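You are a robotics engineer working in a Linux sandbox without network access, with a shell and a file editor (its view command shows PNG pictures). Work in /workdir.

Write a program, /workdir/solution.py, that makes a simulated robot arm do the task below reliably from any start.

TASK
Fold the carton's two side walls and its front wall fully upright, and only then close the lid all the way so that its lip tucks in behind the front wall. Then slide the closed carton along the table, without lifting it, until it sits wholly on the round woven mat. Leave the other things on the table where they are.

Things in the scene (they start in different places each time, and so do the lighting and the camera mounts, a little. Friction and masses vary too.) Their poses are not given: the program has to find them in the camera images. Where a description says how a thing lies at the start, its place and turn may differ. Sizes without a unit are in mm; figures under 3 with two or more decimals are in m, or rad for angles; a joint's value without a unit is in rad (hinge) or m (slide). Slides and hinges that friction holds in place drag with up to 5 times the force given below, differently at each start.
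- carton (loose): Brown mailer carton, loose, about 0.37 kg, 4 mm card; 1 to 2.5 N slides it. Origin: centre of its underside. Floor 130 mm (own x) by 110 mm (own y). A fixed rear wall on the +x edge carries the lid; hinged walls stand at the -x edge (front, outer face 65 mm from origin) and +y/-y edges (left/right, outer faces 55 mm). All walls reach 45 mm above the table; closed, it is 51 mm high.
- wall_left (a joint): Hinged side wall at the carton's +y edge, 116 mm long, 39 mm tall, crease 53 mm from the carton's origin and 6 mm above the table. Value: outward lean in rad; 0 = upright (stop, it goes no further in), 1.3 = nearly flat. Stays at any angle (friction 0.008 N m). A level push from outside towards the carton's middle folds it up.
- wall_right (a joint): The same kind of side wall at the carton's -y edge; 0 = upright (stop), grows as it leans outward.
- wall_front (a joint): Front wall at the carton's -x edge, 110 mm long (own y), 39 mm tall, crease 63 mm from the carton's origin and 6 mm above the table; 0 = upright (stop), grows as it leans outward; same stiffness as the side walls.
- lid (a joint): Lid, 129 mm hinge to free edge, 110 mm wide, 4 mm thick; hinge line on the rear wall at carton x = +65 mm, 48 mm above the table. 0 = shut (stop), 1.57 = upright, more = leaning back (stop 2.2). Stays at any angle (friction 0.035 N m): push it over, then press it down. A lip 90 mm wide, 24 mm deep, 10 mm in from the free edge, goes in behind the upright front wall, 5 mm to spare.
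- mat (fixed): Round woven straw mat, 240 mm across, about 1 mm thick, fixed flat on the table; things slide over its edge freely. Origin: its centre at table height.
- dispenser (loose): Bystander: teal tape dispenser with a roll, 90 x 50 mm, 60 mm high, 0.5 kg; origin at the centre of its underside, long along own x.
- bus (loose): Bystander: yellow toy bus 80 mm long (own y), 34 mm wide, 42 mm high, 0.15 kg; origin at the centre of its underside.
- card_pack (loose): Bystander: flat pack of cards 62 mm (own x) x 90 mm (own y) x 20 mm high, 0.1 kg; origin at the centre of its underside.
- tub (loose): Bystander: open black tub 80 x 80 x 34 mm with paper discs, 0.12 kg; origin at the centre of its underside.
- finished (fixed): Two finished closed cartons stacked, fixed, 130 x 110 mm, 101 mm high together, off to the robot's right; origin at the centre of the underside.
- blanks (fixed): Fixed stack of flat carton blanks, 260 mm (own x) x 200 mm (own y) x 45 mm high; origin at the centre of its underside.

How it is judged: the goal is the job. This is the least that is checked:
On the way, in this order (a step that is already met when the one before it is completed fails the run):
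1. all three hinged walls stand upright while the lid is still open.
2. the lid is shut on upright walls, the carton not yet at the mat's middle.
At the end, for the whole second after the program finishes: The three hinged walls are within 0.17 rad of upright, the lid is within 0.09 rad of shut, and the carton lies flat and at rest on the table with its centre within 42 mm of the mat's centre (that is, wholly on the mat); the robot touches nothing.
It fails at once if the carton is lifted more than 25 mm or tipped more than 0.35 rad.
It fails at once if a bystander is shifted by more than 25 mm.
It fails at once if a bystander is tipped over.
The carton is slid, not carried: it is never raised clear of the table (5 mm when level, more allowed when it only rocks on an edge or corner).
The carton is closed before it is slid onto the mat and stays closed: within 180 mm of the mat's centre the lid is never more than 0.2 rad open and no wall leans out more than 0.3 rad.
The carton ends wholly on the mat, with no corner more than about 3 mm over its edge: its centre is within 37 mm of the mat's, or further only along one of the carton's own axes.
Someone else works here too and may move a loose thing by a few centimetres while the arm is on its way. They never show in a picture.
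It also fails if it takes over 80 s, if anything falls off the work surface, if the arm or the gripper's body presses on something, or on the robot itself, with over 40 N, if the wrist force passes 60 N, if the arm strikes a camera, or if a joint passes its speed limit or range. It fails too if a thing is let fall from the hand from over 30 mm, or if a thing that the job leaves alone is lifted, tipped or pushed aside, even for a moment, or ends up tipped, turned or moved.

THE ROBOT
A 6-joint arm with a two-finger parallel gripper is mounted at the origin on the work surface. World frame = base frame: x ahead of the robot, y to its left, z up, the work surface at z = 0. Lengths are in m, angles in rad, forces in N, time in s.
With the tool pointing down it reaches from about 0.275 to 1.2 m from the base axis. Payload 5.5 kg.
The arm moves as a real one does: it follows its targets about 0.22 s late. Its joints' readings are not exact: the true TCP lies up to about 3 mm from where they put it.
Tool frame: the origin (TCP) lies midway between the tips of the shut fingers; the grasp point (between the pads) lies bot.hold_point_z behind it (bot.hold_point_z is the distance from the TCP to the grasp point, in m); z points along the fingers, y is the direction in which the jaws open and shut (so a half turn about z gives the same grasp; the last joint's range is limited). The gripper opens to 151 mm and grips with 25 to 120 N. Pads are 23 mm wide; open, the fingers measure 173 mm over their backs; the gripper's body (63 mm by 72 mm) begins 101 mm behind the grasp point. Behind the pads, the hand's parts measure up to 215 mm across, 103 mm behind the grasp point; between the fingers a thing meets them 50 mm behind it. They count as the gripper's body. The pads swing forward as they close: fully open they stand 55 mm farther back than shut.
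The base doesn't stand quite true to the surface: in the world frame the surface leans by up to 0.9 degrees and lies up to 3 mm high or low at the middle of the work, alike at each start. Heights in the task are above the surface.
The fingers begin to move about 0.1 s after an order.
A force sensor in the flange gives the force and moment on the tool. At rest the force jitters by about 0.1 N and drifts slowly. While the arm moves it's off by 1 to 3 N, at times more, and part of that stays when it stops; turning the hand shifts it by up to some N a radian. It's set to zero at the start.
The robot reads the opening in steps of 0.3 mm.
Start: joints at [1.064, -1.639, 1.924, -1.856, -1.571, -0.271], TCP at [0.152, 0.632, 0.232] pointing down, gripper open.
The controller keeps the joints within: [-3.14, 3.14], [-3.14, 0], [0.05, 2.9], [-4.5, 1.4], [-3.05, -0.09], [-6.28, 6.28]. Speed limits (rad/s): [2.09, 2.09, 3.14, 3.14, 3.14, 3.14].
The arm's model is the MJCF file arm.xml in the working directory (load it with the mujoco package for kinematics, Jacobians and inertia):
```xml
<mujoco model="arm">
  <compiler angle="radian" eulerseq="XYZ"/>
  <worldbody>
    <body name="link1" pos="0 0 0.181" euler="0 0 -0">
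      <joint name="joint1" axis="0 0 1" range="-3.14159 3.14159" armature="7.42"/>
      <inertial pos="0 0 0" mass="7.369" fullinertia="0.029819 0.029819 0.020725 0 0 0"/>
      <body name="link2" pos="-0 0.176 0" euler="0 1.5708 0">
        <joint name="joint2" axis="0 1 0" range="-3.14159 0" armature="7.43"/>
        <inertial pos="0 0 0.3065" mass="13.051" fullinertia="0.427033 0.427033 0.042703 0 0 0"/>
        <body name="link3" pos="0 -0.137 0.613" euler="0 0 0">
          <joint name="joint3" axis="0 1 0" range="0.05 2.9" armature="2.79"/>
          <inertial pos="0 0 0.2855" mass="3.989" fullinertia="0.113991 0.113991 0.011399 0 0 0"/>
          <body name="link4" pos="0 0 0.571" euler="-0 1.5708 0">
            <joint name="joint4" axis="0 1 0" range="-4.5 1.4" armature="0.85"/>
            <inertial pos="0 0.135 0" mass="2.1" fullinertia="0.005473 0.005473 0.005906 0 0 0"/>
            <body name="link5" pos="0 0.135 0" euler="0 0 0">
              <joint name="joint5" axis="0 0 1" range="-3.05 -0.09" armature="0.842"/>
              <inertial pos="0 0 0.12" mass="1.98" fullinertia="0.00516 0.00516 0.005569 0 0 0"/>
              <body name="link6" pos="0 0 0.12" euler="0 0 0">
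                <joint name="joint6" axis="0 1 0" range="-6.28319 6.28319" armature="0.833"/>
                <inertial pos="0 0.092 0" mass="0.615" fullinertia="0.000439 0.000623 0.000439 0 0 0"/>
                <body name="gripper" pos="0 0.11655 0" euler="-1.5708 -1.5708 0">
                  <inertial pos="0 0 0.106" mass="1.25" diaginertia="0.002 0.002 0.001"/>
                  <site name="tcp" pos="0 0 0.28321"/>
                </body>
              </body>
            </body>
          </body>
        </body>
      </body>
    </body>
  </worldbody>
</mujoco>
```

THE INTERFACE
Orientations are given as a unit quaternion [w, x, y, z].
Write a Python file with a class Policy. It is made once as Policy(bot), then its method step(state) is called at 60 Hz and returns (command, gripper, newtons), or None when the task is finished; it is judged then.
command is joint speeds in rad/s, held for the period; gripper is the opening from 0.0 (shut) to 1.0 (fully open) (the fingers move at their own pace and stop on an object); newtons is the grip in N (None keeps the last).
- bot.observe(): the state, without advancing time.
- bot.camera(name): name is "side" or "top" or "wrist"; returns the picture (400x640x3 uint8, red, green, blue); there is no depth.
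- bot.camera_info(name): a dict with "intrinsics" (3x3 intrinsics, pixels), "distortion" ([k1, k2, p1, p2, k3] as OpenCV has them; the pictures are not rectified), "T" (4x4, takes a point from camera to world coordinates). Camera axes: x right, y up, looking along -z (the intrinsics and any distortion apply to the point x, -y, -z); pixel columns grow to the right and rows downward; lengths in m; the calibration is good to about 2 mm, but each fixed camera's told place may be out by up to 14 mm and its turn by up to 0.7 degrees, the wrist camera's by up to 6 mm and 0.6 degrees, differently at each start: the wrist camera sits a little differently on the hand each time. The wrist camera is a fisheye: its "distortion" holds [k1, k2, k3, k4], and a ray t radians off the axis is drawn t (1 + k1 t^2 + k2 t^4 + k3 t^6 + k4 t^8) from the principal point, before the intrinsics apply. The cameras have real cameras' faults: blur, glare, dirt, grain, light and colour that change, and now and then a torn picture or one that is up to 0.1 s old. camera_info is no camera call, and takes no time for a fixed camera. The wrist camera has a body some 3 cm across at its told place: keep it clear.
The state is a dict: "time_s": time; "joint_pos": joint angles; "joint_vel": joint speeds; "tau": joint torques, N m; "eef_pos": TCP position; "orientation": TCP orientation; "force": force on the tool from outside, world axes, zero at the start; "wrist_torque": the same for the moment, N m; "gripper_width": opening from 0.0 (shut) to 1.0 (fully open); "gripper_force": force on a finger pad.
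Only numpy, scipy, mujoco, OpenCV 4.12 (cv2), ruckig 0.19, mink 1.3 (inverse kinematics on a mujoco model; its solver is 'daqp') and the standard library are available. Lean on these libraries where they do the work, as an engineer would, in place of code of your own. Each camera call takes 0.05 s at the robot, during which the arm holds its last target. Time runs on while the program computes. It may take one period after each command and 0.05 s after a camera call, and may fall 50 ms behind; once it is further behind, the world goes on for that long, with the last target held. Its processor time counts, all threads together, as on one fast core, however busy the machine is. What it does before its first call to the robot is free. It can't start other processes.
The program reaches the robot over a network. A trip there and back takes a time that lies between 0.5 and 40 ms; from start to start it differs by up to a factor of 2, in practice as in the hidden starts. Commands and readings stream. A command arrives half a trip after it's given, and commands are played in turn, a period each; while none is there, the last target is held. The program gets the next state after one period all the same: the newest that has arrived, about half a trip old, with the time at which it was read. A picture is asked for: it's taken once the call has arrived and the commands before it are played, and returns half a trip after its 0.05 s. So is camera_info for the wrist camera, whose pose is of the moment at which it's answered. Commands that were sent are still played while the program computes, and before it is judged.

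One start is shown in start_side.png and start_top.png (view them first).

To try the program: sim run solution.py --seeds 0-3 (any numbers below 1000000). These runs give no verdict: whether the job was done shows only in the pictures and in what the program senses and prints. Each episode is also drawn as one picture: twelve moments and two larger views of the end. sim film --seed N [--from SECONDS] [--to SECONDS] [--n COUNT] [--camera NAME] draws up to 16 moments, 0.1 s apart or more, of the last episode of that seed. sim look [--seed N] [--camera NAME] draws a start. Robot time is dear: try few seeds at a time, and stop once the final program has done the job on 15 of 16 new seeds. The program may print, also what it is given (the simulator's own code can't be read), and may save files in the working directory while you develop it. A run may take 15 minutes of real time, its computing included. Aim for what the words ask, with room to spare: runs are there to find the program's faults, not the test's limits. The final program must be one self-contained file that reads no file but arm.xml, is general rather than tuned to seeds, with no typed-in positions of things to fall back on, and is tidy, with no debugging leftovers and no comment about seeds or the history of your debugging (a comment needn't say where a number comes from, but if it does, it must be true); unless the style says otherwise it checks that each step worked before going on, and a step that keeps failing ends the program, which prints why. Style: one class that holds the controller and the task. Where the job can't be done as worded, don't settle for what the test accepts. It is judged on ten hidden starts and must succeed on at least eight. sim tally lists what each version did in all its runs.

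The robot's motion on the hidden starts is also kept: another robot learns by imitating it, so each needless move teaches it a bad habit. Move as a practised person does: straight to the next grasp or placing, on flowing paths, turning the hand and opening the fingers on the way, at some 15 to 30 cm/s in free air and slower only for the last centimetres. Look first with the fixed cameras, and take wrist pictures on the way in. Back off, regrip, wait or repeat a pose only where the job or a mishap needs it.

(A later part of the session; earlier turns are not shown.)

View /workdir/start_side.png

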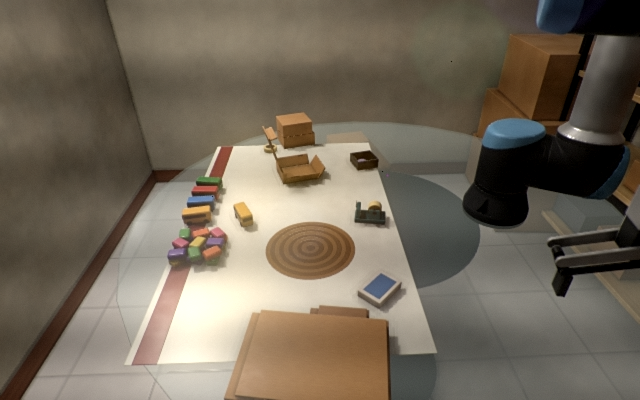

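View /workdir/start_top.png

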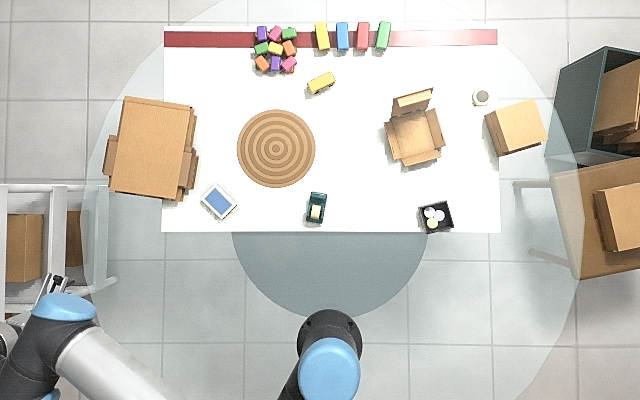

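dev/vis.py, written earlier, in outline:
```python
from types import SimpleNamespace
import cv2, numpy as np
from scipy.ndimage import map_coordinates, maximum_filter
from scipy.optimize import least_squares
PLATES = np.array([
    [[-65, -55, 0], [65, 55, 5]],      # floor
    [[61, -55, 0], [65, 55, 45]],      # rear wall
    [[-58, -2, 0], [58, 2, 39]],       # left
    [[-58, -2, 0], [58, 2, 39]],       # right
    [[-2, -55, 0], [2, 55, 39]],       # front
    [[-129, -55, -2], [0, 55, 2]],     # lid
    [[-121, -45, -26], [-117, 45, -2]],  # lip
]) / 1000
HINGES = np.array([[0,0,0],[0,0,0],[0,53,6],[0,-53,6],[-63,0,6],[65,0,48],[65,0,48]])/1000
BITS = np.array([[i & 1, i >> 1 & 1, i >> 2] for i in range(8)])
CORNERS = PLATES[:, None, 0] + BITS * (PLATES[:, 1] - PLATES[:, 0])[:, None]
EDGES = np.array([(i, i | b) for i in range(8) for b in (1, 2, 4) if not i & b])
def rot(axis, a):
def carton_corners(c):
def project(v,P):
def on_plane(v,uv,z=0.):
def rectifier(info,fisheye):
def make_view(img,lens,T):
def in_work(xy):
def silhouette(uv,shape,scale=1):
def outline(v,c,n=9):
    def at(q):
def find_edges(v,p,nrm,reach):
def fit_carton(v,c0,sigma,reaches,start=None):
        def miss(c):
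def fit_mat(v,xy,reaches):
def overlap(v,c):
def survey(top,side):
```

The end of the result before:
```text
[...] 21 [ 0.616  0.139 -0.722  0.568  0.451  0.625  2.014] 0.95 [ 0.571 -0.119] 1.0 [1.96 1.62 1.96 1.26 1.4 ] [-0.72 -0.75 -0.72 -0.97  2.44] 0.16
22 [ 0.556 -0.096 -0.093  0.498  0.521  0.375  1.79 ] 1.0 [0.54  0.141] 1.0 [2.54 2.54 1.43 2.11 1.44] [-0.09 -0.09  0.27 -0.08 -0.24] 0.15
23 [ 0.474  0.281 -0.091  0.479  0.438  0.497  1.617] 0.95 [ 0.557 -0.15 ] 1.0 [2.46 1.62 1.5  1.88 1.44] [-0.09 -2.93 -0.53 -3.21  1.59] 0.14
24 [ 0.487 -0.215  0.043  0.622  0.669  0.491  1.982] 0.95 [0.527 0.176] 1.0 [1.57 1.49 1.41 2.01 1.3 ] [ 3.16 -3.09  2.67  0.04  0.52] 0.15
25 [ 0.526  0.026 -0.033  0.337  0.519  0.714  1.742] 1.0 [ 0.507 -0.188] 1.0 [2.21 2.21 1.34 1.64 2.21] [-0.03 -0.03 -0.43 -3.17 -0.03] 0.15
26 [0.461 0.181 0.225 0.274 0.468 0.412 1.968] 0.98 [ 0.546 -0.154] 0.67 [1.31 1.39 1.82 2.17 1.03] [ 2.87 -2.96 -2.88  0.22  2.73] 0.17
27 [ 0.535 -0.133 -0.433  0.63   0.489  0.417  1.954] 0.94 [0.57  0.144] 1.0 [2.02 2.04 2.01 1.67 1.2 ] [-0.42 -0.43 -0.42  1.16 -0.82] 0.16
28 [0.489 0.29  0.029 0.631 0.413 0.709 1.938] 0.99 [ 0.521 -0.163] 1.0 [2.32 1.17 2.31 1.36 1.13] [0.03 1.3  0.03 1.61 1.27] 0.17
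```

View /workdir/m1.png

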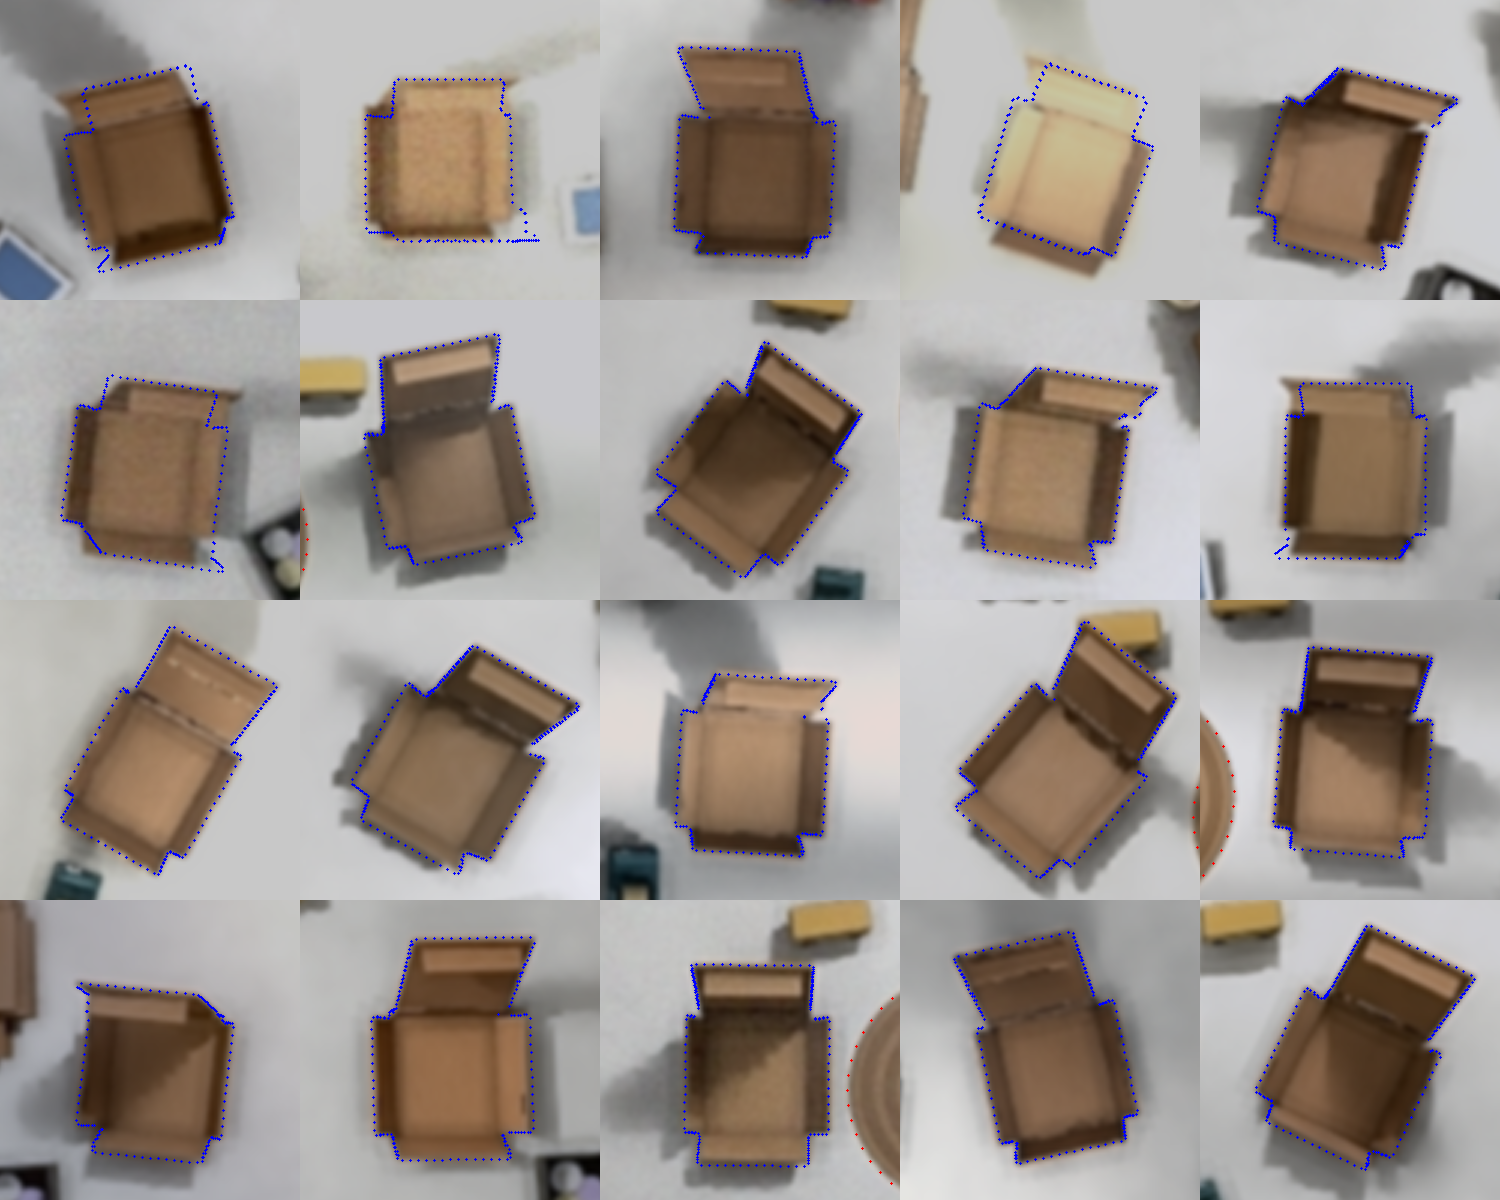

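```bash
cd /workdir; cat > dev/core.py <<'E'
import numpy as np, mujoco, mink, cv2, pickle
from collections import deque
from scipy.spatial.transform import Rotation
DT=1/60; OPEN=.151
def rot(axis,a): return cv2.Rodrigues(np.eye(3)[axis]*a)[0]
def retreat(w): return .08-np.sqrt(.08**2-(w/2+.0005)**2)
class Core:
    def __init__(s,bot):
        s.bot=bot
        s.model=mujoco.MjModel.from_xml_path('arm.xml'); s.arm=mink.Configuration(s.model)
        s.task=mink.FrameTask('tcp','site',1.,1.)
        s.limits=[mink.ConfigurationLimit(s.model)]
        s.window=np.hanning(20)[1:-1]; s.window/=s.window.sum()
        s.script=None; s.log=[]
    def hand(s):
        R=Rotation.from_quat(s.state['orientation'],scalar_first=True).as_matrix(); w=s.state['gripper_width']*OPEN
        return np.r_[s.state['eef_pos']-R[:,2]*retreat(w),np.arctan2(-R[1,0],-R[0,0]),np.arcsin(R[2,1]),w]
    def step(s,state):
        s.state=state
        if s.script is None:
            s.arm.update(np.array(state['joint_pos'])); s.aim=s.hand(); s.aim[5]=OPEN
            s.trail=deque([s.aim.copy()]*len(s.window),len(s.window)); s.last=s.aim.copy(); s.script=s.run(); s.bite=0
        if next(s.script,'done')=='done': return None
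        s.trail.append(s.aim.copy()); ref=s.window@np.array(s.trail)
        p=ref+(ref-s.last)*(.09/DT); s.last=ref
        def tcp(p): 
            R=rot(2,p[3])@rot(0,p[4])@np.diag([-1.,1,-1]); return R,p[:3]+R[:,2]*retreat(min(p[5],OPEN))
        R,t=tcp(p)
        s.task.set_target(mink.SE3.from_rotation_and_translation(mink.SO3.from_matrix(R),t))
        v=mink.solve_ik(s.arm,[s.task],DT,'daqp',damping=1e-6,limits=s.limits)
        s.arm.integrate_inplace(v,DT)
        s.log.append(np.r_[state['time_s'],ref,s.hand(),state['force'],state['gripper_force']])
        return v,(ref[5]-s.bite)/OPEN,25.
    def move(s,goal,speed,until=None):
        goal=np.array(goal,float); d=goal-s.aim
        n=max(1,int(np.ceil(max(np.linalg.norm(d[:3])/speed,abs(d[3])/1.2,abs(d[4])/.6,abs(d[5])/.1)/DT)))
        for i in range(n):
            s.aim=s.aim+d/n; yield
            if until and until(): return True
    def wait(s,t):
        for i in range(round(t/DT)): yield
E
cat dev/core.py > dev/probe1.py; cat >> dev/probe1.py <<'E'
class Policy(Core):
    def pic(s,n='wrist'):
        a=s.state; im=s.bot.camera(n); s.pics.append((n,im,a,s.bot.observe()))
    def film(s,g,every):
        for i,_ in enumerate(g):
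            if i%every==every-1: s.pic(); s.pic('top')
            yield
    def run(s):
        np.set_printoptions(precision=4,suppress=True)
        s.pics=[]; info={n:s.bot.camera_info(n) for n in('top','side','wrist')}; st0=s.state
        s.pic('top'); s.pic()
        c=np.array([.49,.177]); yaw=.25
        def L(x,y,z,w,roll=0): return np.r_[c+rot(2,yaw)[:2,:2]@[x,y],z,yaw,roll,w]
        yield from s.film(s.move(L(-.05,0,.24,OPEN),.3),25)
        yield from s.film(s.move(L(-.05,0,.08,OPEN),.12),15)
        yield from s.film(s.wait(1),50)
        yield from s.film(s.move(L(-.05,0,.21,.06),.2),25)
        yield from s.film(s.move(L(.06,0,.21,.06),.1),20)
        yield from s.wait(.6); s.pic()
        for x,y,w in[(.68,.29,0),(.62,.04,.06),(.62,.04,.11),(.62,.04,.151),(.62,.04,0),(.68,-.36,0),(.42,-.16,0)]:
            same=abs(s.aim[0]-x)+abs(s.aim[1]-y)<.01
            if not same:
                yield from s.move(np.r_[s.aim[:2],max(.1,s.aim[2]),s.aim[3:]],.2)
                yield from s.move([x,y,s.aim[2],0,0,w],.3)
            yield from s.move([x,y,.018,0,0,w],.15); yield from s.wait(.7)
            f0=s.state['force'][2]
            yield from s.move([x,y,-.012,0,0,w],.008,lambda:s.state['force'][2]-f0>2)
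            h=s.hand(); print(h,s.state['force'][2]-f0)
            s.aim[2]=h[2]+.001
            yield from s.move([x,y,.03,0,0,w],.1)
        yield from s.wait(.4)
        pickle.dump(dict(pics=s.pics,info=info,st0=st0,log=np.array(s.log)),open('dev/data/p1.pkl','wb'))
E
sim run dev/probe1.py --seeds 8
```

```text
seed 8: stopped at 42.82 s: the force at the wrist passed 60 N (42.82 s)
  peaks (forces smoothed over 0.04 s; joint_speed as a share of its limit): {'wrist_N': 60.08, 'joint_speed': 0.55}; upsets: ['carton was moved 16 mm at 2.7 s']
  printed:
    [ 0.68    0.29    0.0012 -0.     -0.      0.    ] 8.149378686684116
    [0.62  0.04  0.001 0.    0.    0.06 ] 11.808932955909851
    [0.62   0.04   0.0011 0.     0.     0.11  ] 11.316024272117449
    [0.62   0.04   0.0012 0.     0.     0.1509] 13.200998684824775
    [ 0.62    0.04    0.0009 -0.      0.      0.    ] 13.024282412764455
    [ 0.68   -0.36    0.0003  0.     -0.      0.    ] 9.133268169911618
    [ 0.42   -0.16    0.0003  0.     -0.      0.    ] 13.31108074599967
seed 8 drawn, picture: /workdir/pics/film_23_8.png
1 run
```

```bash
cd /workdir; python - <<'E'
t=open('dev/probe1.py').read()
a=t.index('        for x,y,w in['); b=t.index('        pickle.dump')
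open('dev/probe1.py','w').write(t[:a]+t[b:])
E
sim run dev/probe1.py --seeds 8; python -c "
import pickle,cv2,numpy as np
np.set_printoptions(precision=3,suppress=True,linewidth=150)
d=pickle.load(open('dev/data/p1.pkl','rb'))
W=[p for p in d['pics'] if p[0]=='wrist']
I=[]
for n,im,a,b in W:
  print(round(a['time_s'],3),round(b['time_s'],3),a['eef_pos']); im=im[...,::-1].copy(); cv2.putText(im,'%.2f'%a['time_s'],(5,20),0,.7,(0,0,255),2); I.append(im)
I=I[2:]; I+= [I[0]*0]*(-len(I)%3)
cv2.imwrite('m1.png',np.vstack([np.hstack(I[k:k+3]) for k in range(0,len(I),3)]))
"
```

View /workdir/m1.png

```text
seed 8: ran (10.03 s)
  peaks (forces smoothed over 0.04 s; joint_speed as a share of its limit): {'wrist_N': 2.7, 'joint_speed': 0.55}; upsets: ['carton was moved 16 mm at 2.7 s']
seed 8 drawn, picture: /workdir/pics/film_24_8.png
1 run
0.0 0.117 [0.152 0.632 0.232]
0.517 0.575 [0.173 0.599 0.229]
1.05 1.108 [0.239 0.494 0.218]
1.583 1.65 [0.304 0.388 0.208]
2.117 2.183 [0.369 0.283 0.197]
2.667 2.725 [0.435 0.178 0.185]
3.025 3.083 [0.442 0.164 0.158]
3.392 3.45 [0.442 0.165 0.128]
3.758 3.817 [0.442 0.165 0.098]
4.125 4.183 [0.442 0.165 0.069]
5.175 5.242 [0.442 0.165 0.025]
5.875 5.942 [0.442 0.165 0.057]
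6.408 6.467 [0.442 0.165 0.141]
6.933 6.992 [0.448 0.166 0.202]
7.383 7.442 [0.479 0.174 0.204]
7.833 7.892 [0.511 0.182 0.204]
8.667 8.733 [0.548 0.192 0.204]
```

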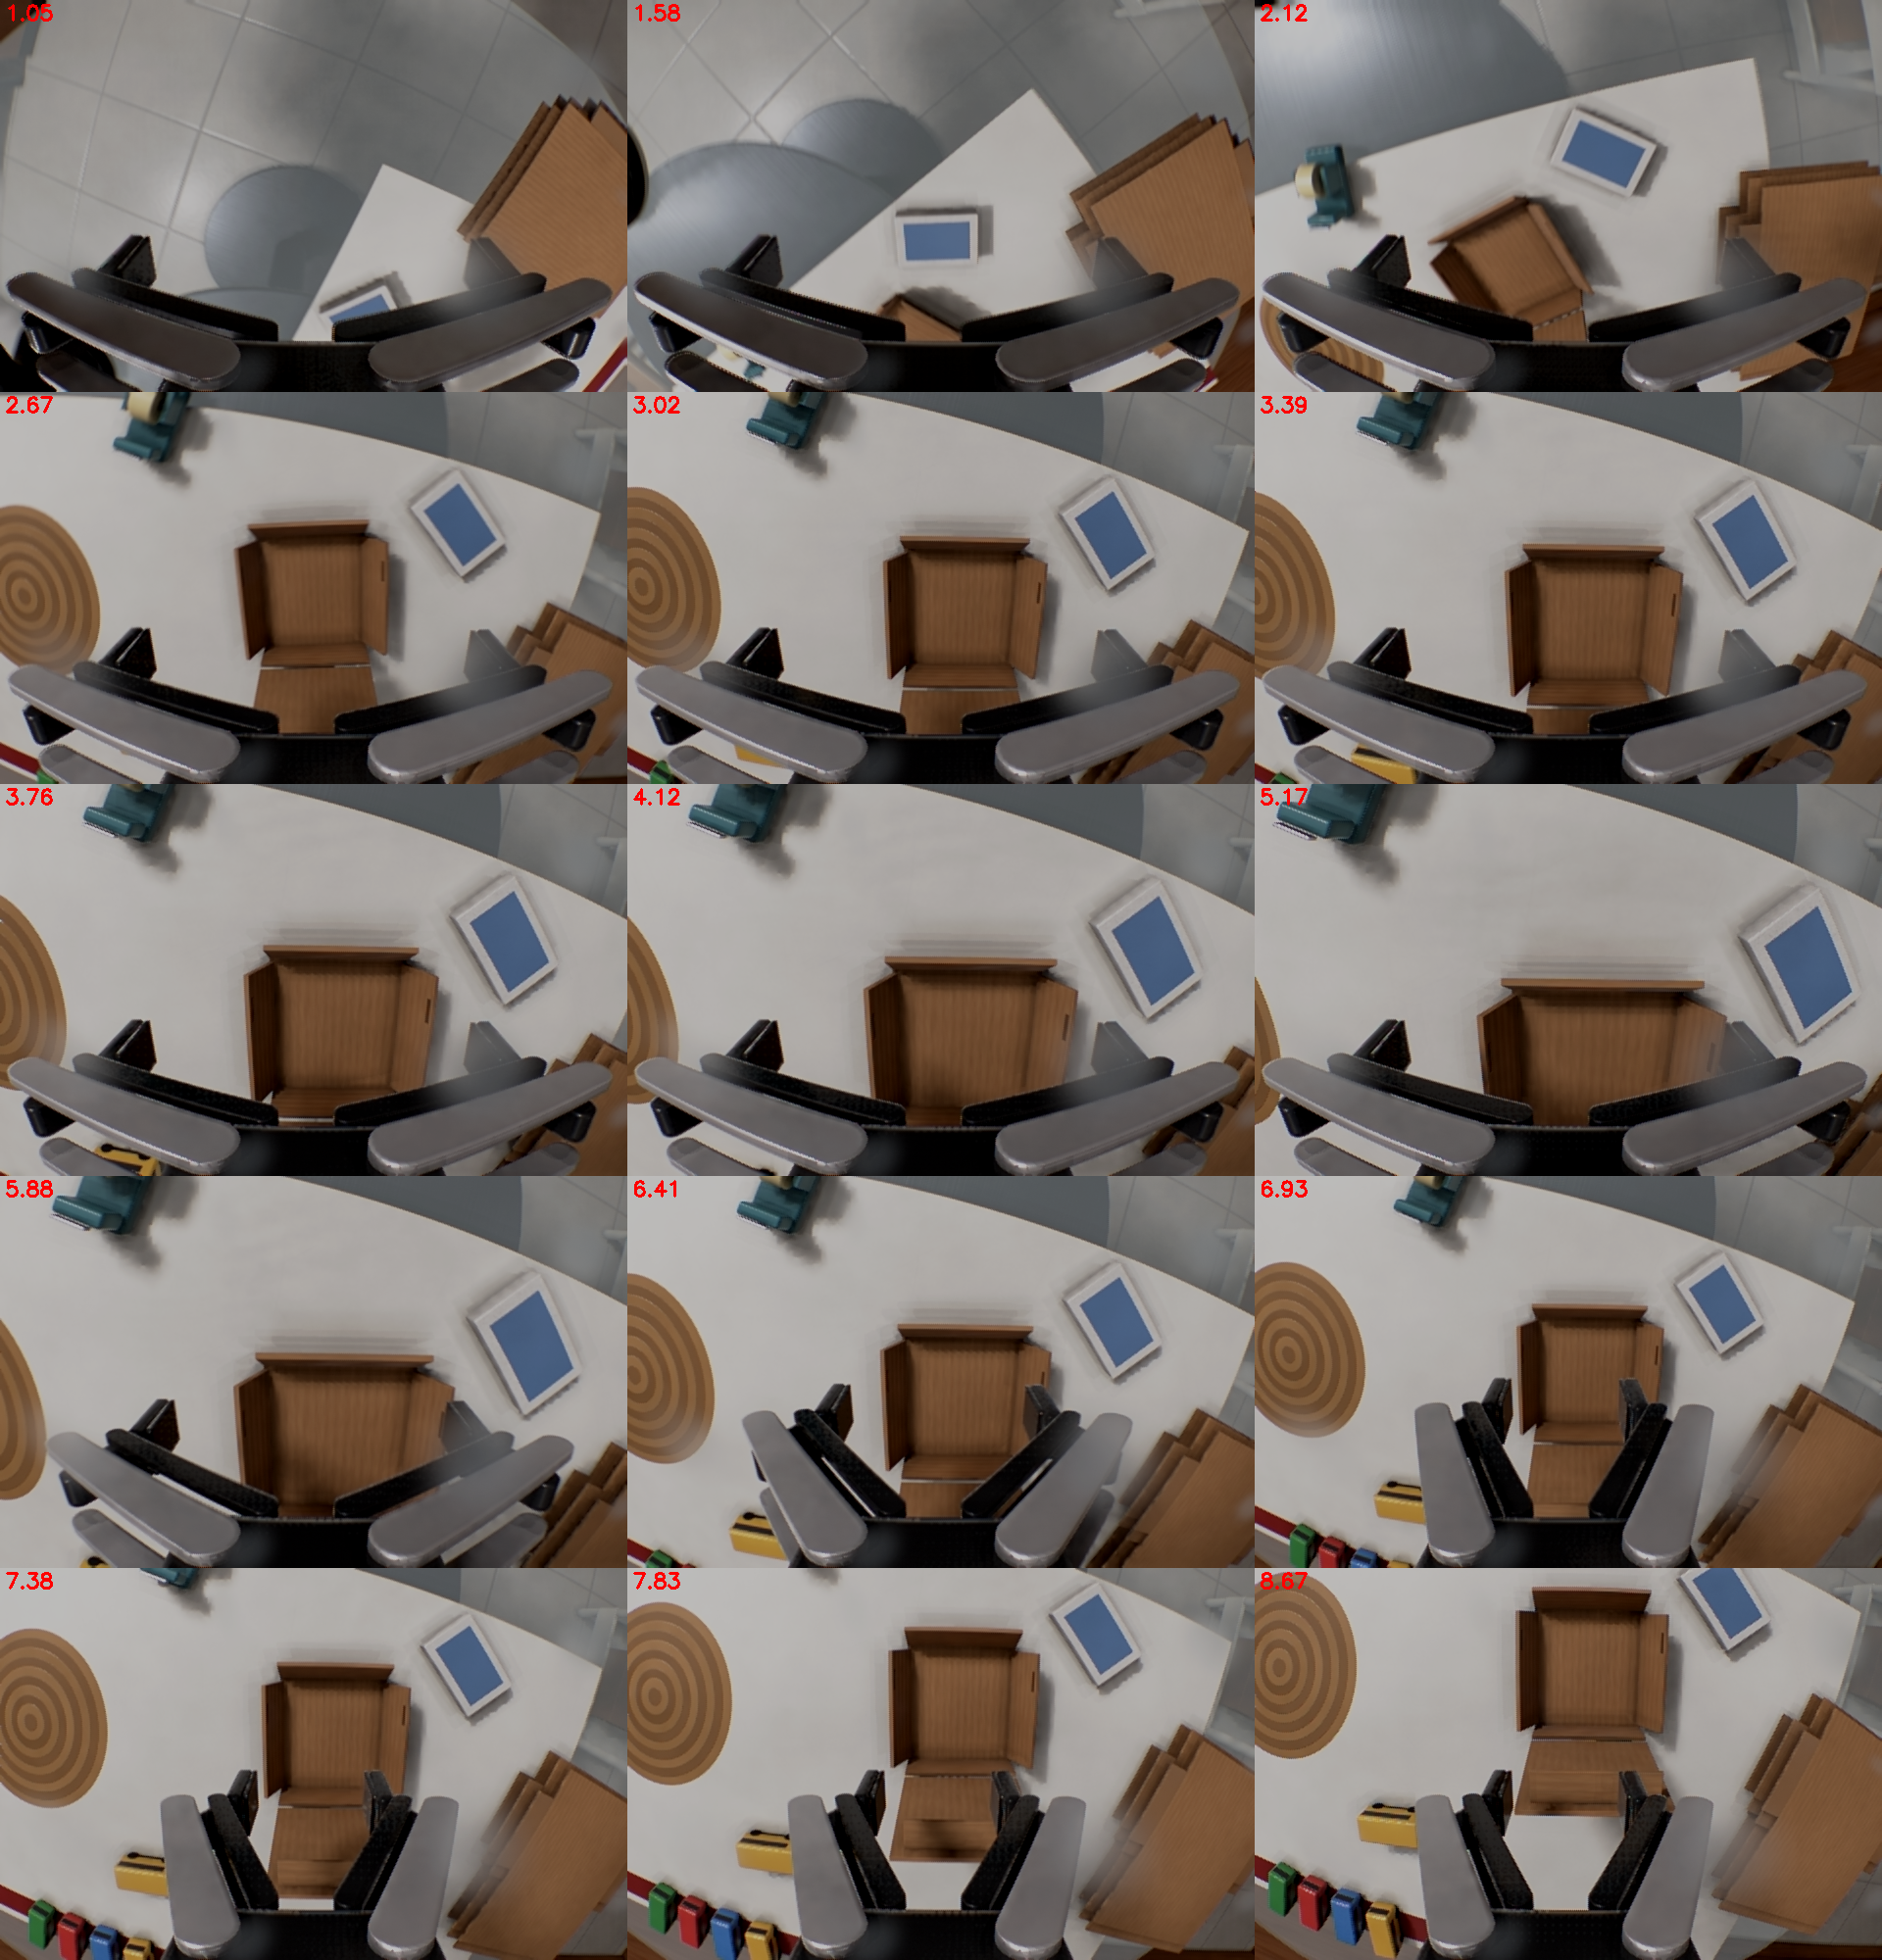

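```bash
cd /workdir/dev; cat > t3.py <<'E'
import pickle
from vis import *
from core import retreat
from scipy.spatial.transform import Rotation
def tool(st):
    T=np.eye(4);T[:3,:3]=Rotation.from_quat(st['orientation'],scalar_first=True).as_matrix();T[:3,3]=st['eef_pos'];return T
out=[]
for s in range(8,28):
    d=pickle.load(open(f'data/s{s}.pkl','rb')); lens=rectifier(d['wrist'][1],True)
    M=np.linalg.inv(tool(d['st']))@d['wrist'][1]['T']
    im=cv2.remap(d['wrist'][0],*lens.maps,cv2.INTER_LINEAR)[...,::-1]
    v=SimpleNamespace(pos=M[:3,3],M=lens.K@np.diag([1,-1,-1])@M[:3,:3].T)
    im=cv2.resize(((im/255.)**.6*255).astype(np.uint8),None,fx=2,fy=2)
    r=retreat(.151)
    for sg in(-1,1):
        P=np.array([[-.0115,.0755,-r],[.0115,.0755,-r],[.0115,.0865,-r],[.0115,.0865,-r-.036]])*[1,sg,1]
        uv=project(v,P); cv2.polylines(im,[np.round(uv*2+.5).astype(np.int32)],False,(0,0,255))
    out.append(np.hstack([im[540:720,360:540],im[540:720,1140:1320]]))
print(uv,M)
cv2.imwrite('../m1.png',np.vstack([np.hstack(out[4*k:4*k+4]) for k in range(5)]))
E
python t3.py
```

View /workdir/m1.png

```text
[[583.83052556 326.1235868 ]
 [590.47097641 279.94207066]
 [615.60607317 279.94398758]
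 [660.12746607 321.72201703]] [[-1.39445787e-04  9.46121080e-01  3.23813036e-01  8.74984192e-02]
 [ 9.99999869e-01 -2.75971538e-05  5.11270391e-04  9.71504640e-04]
 [ 4.92660013e-04  3.23813065e-01 -9.46120952e-01 -2.23046047e-01]
 [ 0.00000000e+00  0.00000000e+00  0.00000000e+00  1.00000000e+00]]
```

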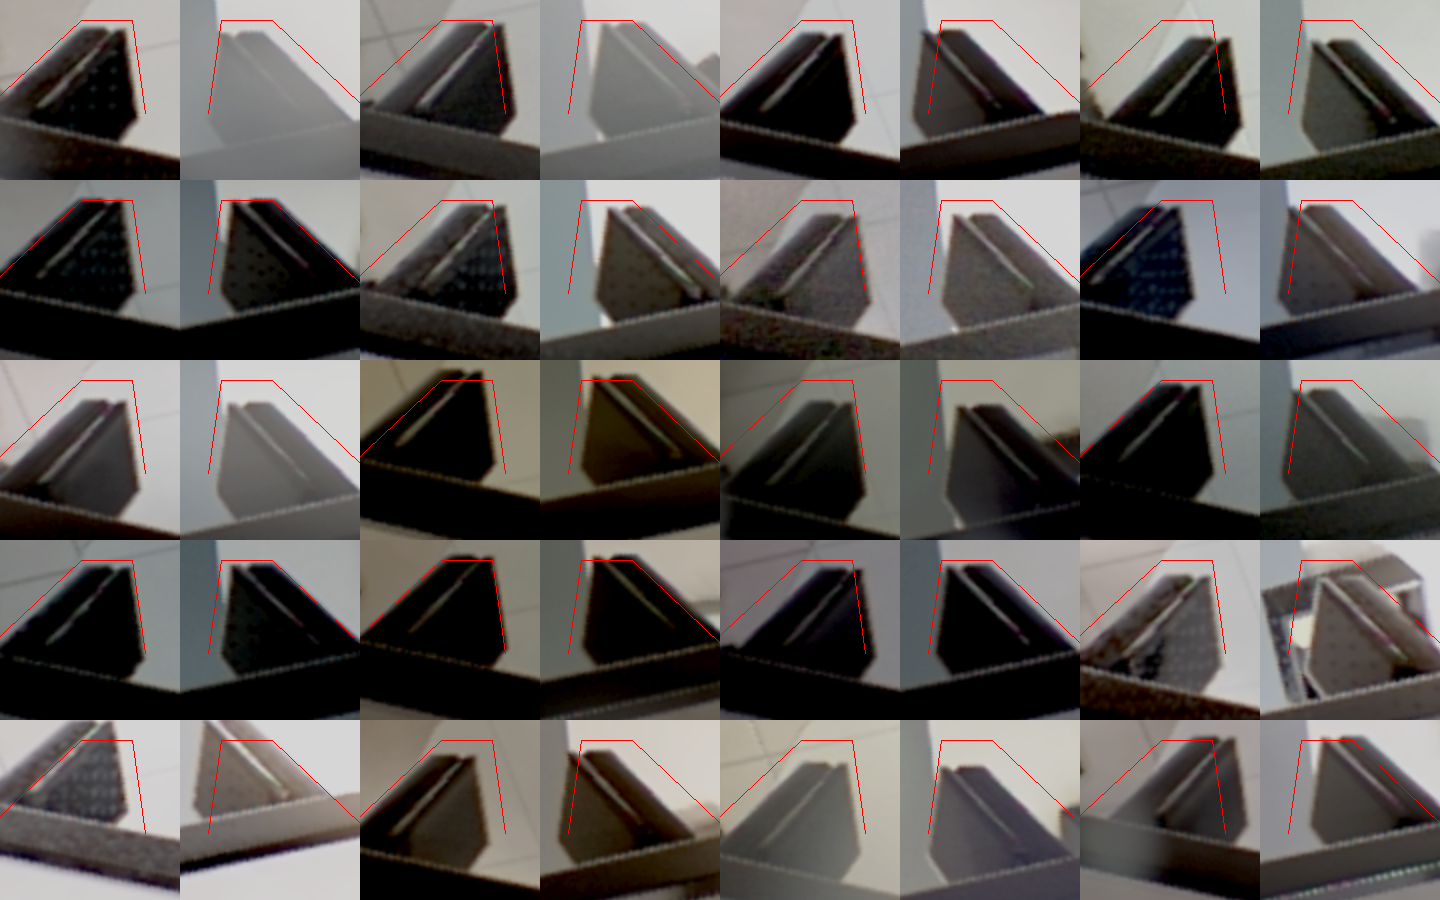

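```bash
cd /workdir/dev; cat > t4.py <<'E'
import pickle,time
from vis import *
from core import retreat
from scipy.spatial.transform import Rotation
np.set_printoptions(precision=2,suppress=True,linewidth=170)
def tool(st):
    T=np.eye(4);T[:3,:3]=Rotation.from_quat(st['orientation'],scalar_first=True).as_matrix();T[:3,3]=st['eef_pos'];return T
def calib(img,lens,M):
    g=np.log(cv2.GaussianBlur(cv2.remap(img,*lens.maps,cv2.INTER_LINEAR).mean(2,dtype=np.float32),(0,0),1.)+25)
    gx,gy=cv2.Sobel(g,-1,1,0)/8,cv2.Sobel(g,-1,0,1)/8
    v=SimpleNamespace(pos=M[:3,3],M=lens.K@np.diag([1,-1,-1])@M[:3,:3].T)
    r=retreat(.151);res=[]
    for sg in(-1,1):
        P=np.array([[-.009,.0755,-r],[.0115,.0755,-r],[.0115,.0865,-r],[.0115,.0865,-r-.02]])*[1,sg,1]
        uv=project(v,P); sh=np.stack(np.meshgrid(np.arange(-22,23),np.arange(-22,23)),-1); sc=0
        for a,b in zip(uv,uv[1:]):
            n=(b-a)[::-1]*[1,-1]*sg/np.linalg.norm(b-a)
            q=np.round(np.linspace(a,b,14)[1:-1]).astype(int)[:,None,None]+sh
            sc=sc+np.sqrt(np.clip(gx[q[...,1],q[...,0]]*n[0]+gy[q[...,1],q[...,0]]*n[1],0,None)).mean(0)
        k=np.unravel_index(sc.argmax(),sc.shape); res.append(np.r_[sh[k],sc.max()])
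    return np.array(res).ravel()
A=[]
for s in range(8,29):
    d=pickle.load(open(f'data/s{s}.pkl','rb')); lens=rectifier(d['wrist'][1],True)
    M=np.linalg.inv(tool(d['st']))@d['wrist'][1]['T']
    A.append(calib(d['wrist'][0],lens,M)); print(s,A[-1])
print(np.mean(A,0),np.std(A,0))
d=pickle.load(open('data/p1.pkl','rb'))
c=np.array([.49,.177,.25,.4,.7,.6,1.68]); mat=np.array([.573,-.181])
np.set_printoptions(precision=4)
for n,im,a,b in [p for p in d['pics'] if p[0]=='wrist'][4:]:
    row=[]
    for f in(0,.5,1):
        st={k:a[k]*(1-f)+b[k]*f for k in('eef_pos','orientation')}
        v=make_view(im,lens,tool(st)@M)
        cc,q,ok=fit_carton(v,c,np.array([.03,.03,.3,.2,.2,.2,.1]),(30,15,6,3)); m,qm=fit_mat(v,mat,(25,8,4))
        print(round(a['time_s'],2),f,cc,round(q,2),m,round(qm,2))
        if np.linalg.norm(a['eef_pos']-b['eef_pos'])<.004: break
E
python t4.py
cat > t5.py <<'E'
import pickle,time
from vis import *
out=[]
for s in range(8,28):
    d=pickle.load(open(f'data/s{s}.pkl','rb'))
    v=make_view(d['top'][0],rectifier(d['top'][1],False),d['top'][1]['T'])
    u8=np.clip(v.rgb*200,0,255).astype(np.uint8)
    bg=cv2.medianBlur(u8,71).astype(np.float32)
    n=(u8+8.)/(bg+8); r,g,b=n.transpose(2,0,1)
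    dark=n.max(2)<.45; cool=(np.maximum(g,b)-r)/(g+r)>.06; warm=(v.warm>.1)
    o=np.dstack([cool,warm,dark]).astype(np.uint8)*255
    out.append((o*.7+u8[...,::-1]*.3).astype(np.uint8)[40:270,140:540])
cv2.imwrite('../m1.png',np.vstack([np.hstack(out[4*k:4*k+4]) for k in range(5)]))
E
python t5.py
```

View /workdir/m1.png

```text
8 [-4.    6.    1.64 -2.    7.    0.84]
9 [6.   3.   1.38 9.   2.   1.04]
10 [-4.    8.    1.59 -9.   11.    1.26]
11 [ 9.   11.    1.49  5.   12.    1.29]
12 [-5.    1.    1.62  5.    1.    1.64]
13 [ 7.    4.    1.46 13.    5.    1.45]
14 [4.   9.   1.21 5.   9.   1.31]
15 [-16.     4.     1.6   -7.     4.     1.26]
16 [-3.   12.    1.51  3.   13.    1.06]
17 [-5.   -4.    1.56  6.   -1.    1.48]
18 [ 1.   12.    1.34  8.   13.    1.36]
19 [-5.    3.    1.58 -5.    6.    1.2 ]
20 [-1.    5.    1.59  5.    4.    1.61]
21 [ 1.   -1.    1.59  6.   -1.    1.58]
22 [6.   6.   1.38 2.   4.   1.37]
23 [ -1.     9.     1.31 -15.    11.     1.05]
24 [-9.   -9.    1.38 -9.   -7.    0.95]
25 [-8.    9.    1.43 -7.    7.    1.31]
26 [-2.   13.    1.22 -1.   15.    1.18]
27 [12.    0.    1.26 10.    0.    1.37]
28 [-3.   -7.    1.1  -4.   -5.    1.05]
[-0.95  4.48  1.44  0.86  5.24  1.27] [6.46 6.01 0.15 7.29 5.94 0.21]
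2.12 0 [0.4862 0.1862 0.2121 0.5448 0.3385 0.4172 2.2431] 0.64 [ 0.5568 -0.1706] 0.24
2.12 0.5 [0.4942 0.1831 0.2485 0.5272 0.3499 0.4138 1.6997] 0.68 [ 0.574  -0.1711] 0.23
2.12 1 [0.5025 0.179  0.2843 0.5408 0.3222 0.415  2.3563] 0.64 [ 0.5928 -0.1713] 0.22
2.67 0 [0.4884 0.1881 0.2352 0.5272 0.3941 0.4062 1.7525] 0.73 [ 0.5699 -0.1746] 0.44
2.67 0.5 [0.4902 0.1852 0.2497 0.5107 0.3849 0.4068 1.7357] 0.75 [ 0.5771 -0.175 ] 0.43
2.67 1 [0.4918 0.1823 0.2647 0.4978 0.3742 0.4036 1.721 ] 0.71 [ 0.5839 -0.1756] 0.42
3.02 0 [0.4989 0.2    0.2382 0.5456 0.4075 0.4231 1.6609] 0.74 [ 0.571 -0.175] 0.52
3.02 0.5 [0.4979 0.1998 0.2368 0.5143 0.3946 0.4175 1.7287] 0.79 [ 0.5695 -0.1736] 0.51
3.02 1 [0.4968 0.1997 0.2375 0.4828 0.3838 0.4076 1.7454] 0.77 [ 0.5678 -0.1722] 0.5
3.39 0 [0.4924 0.1989 0.2372 0.5195 0.426  0.257  1.8472] 0.56 [ 0.571  -0.1753] 0.38
3.39 0.5 [0.4978 0.1999 0.2375 0.4929 0.4051 0.4152 1.7051] 0.81 [ 0.5696 -0.1738] 0.38
3.39 1 [0.4945 0.1806 0.2501 2.2878 0.6971 0.6717 1.8747] 0.06 [ 0.5683 -0.1722] 0.38
3.76 0 [0.4987 0.1997 0.2366 0.5247 0.4123 0.4194 1.6928] 0.73 [ 0.5708 -0.1757] 0.33
3.76 0.5 [0.4973 0.2001 0.2409 0.4626 0.4178 0.4051 1.6771] 0.76 [ 0.5689 -0.1741] 0.32
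3.76 1 [0.4963 0.1998 0.2404 0.432  0.3988 0.3986 1.68  ] 0.76 [ 0.567  -0.1725] 0.31
4.12 0 [0.4994 0.1755 0.2481 0.8762 0.9677 0.2907 1.68  ] 0.2 [ 0.5708 -0.1761] 0.28
4.12 0.5 [0.496  0.1901 0.2373 0.9383 1.6444 0.3171 1.68  ] 0.39 [ 0.5685 -0.1743] 0.28
4.12 1 [0.4993 0.1726 0.2454 0.9083 0.78   0.3135 1.8846] 0.27 [ 0.5662 -0.1726] 0.28
5.17 0 [0.4883 0.1518 0.357  1.112  0.7389 0.6    1.6757] 0.09 [ 0.5713 -0.1757] 0.18
5.88 0 [0.4994 0.1788 0.2362 1.0107 1.296  0.4861 1.68  ] 0.08 [ 0.569  -0.1745] 0.33
5.88 0.5 [0.4906 0.1826 0.0296 1.0903 0.5207 0.6    1.7926] 0.14 [ 0.5751 -0.1791] 0.34
5.88 1 [0.4986 0.1735 0.2803 1.3473 0.6456 0.6    1.7192] 0.11 [ 0.5815 -0.1837] 0.34
6.41 0 [0.5044 0.1795 0.2332 1.3827 1.4362 0.4481 1.6302] 0.19 [ 0.5698 -0.1744] 0.54
6.41 0.5 [0.5023 0.1827 0.2365 0.8939 1.63   0.3867 1.741 ] 0.24 [ 0.5725 -0.1767] 0.54
6.41 1 [0.4953 0.1864 0.148  0.7589 0.7269 0.2047 2.8536] 0.21 [ 0.5757 -0.1791] 0.56
6.93 0 [0.495  0.1906 0.1496 0.9079 0.1599 0.4332 1.5733] 0.32 [ 0.5699 -0.1744] 0.69
6.93 0.5 [ 0.4894  0.1783  0.249   1.3865 -0.1204  0.7404  1.7154] 0.37 [ 0.5726 -0.1741] 0.69
6.93 1 [0.4944 0.1808 0.2481 2.0142 0.4324 0.6    1.6941] 0.25 [ 0.5752 -0.1738] 0.69
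7.38 0 [0.4911 0.1788 0.2419 2.2691 0.6421 0.0946 1.7943] 0.28 [ 0.5702 -0.1742] 0.66
7.38 0.5 [0.4972 0.1915 0.1457 1.1166 0.2003 0.2755 1.7478] 0.3 [ 0.5728 -0.1735] 0.66
7.38 1 [0.4958 0.1799 0.2528 2.2612 0.0647 0.6    1.8017] 0.33 [ 0.5754 -0.1729] 0.66
7.83 0 [ 0.4884  0.1758  0.2405  0.1566  0.7    -0.2394  1.8204] 0.33 [ 0.5704 -0.1738] 0.63
7.83 0.5 [ 0.5013  0.1815  0.2246  0.416  -0.1292  0.6432  1.7124] 0.39 [ 0.5731 -0.1732] 0.63
7.83 1 [ 0.493   0.1794  0.235   0.4546 -0.4825  0.009   1.8212] 0.46 [ 0.5757 -0.1725] 0.63
8.67 0 [0.4983 0.2012 0.237  0.5357 0.3904 0.411  1.6855] 0.96 [ 0.5703 -0.1732] 0.49
```

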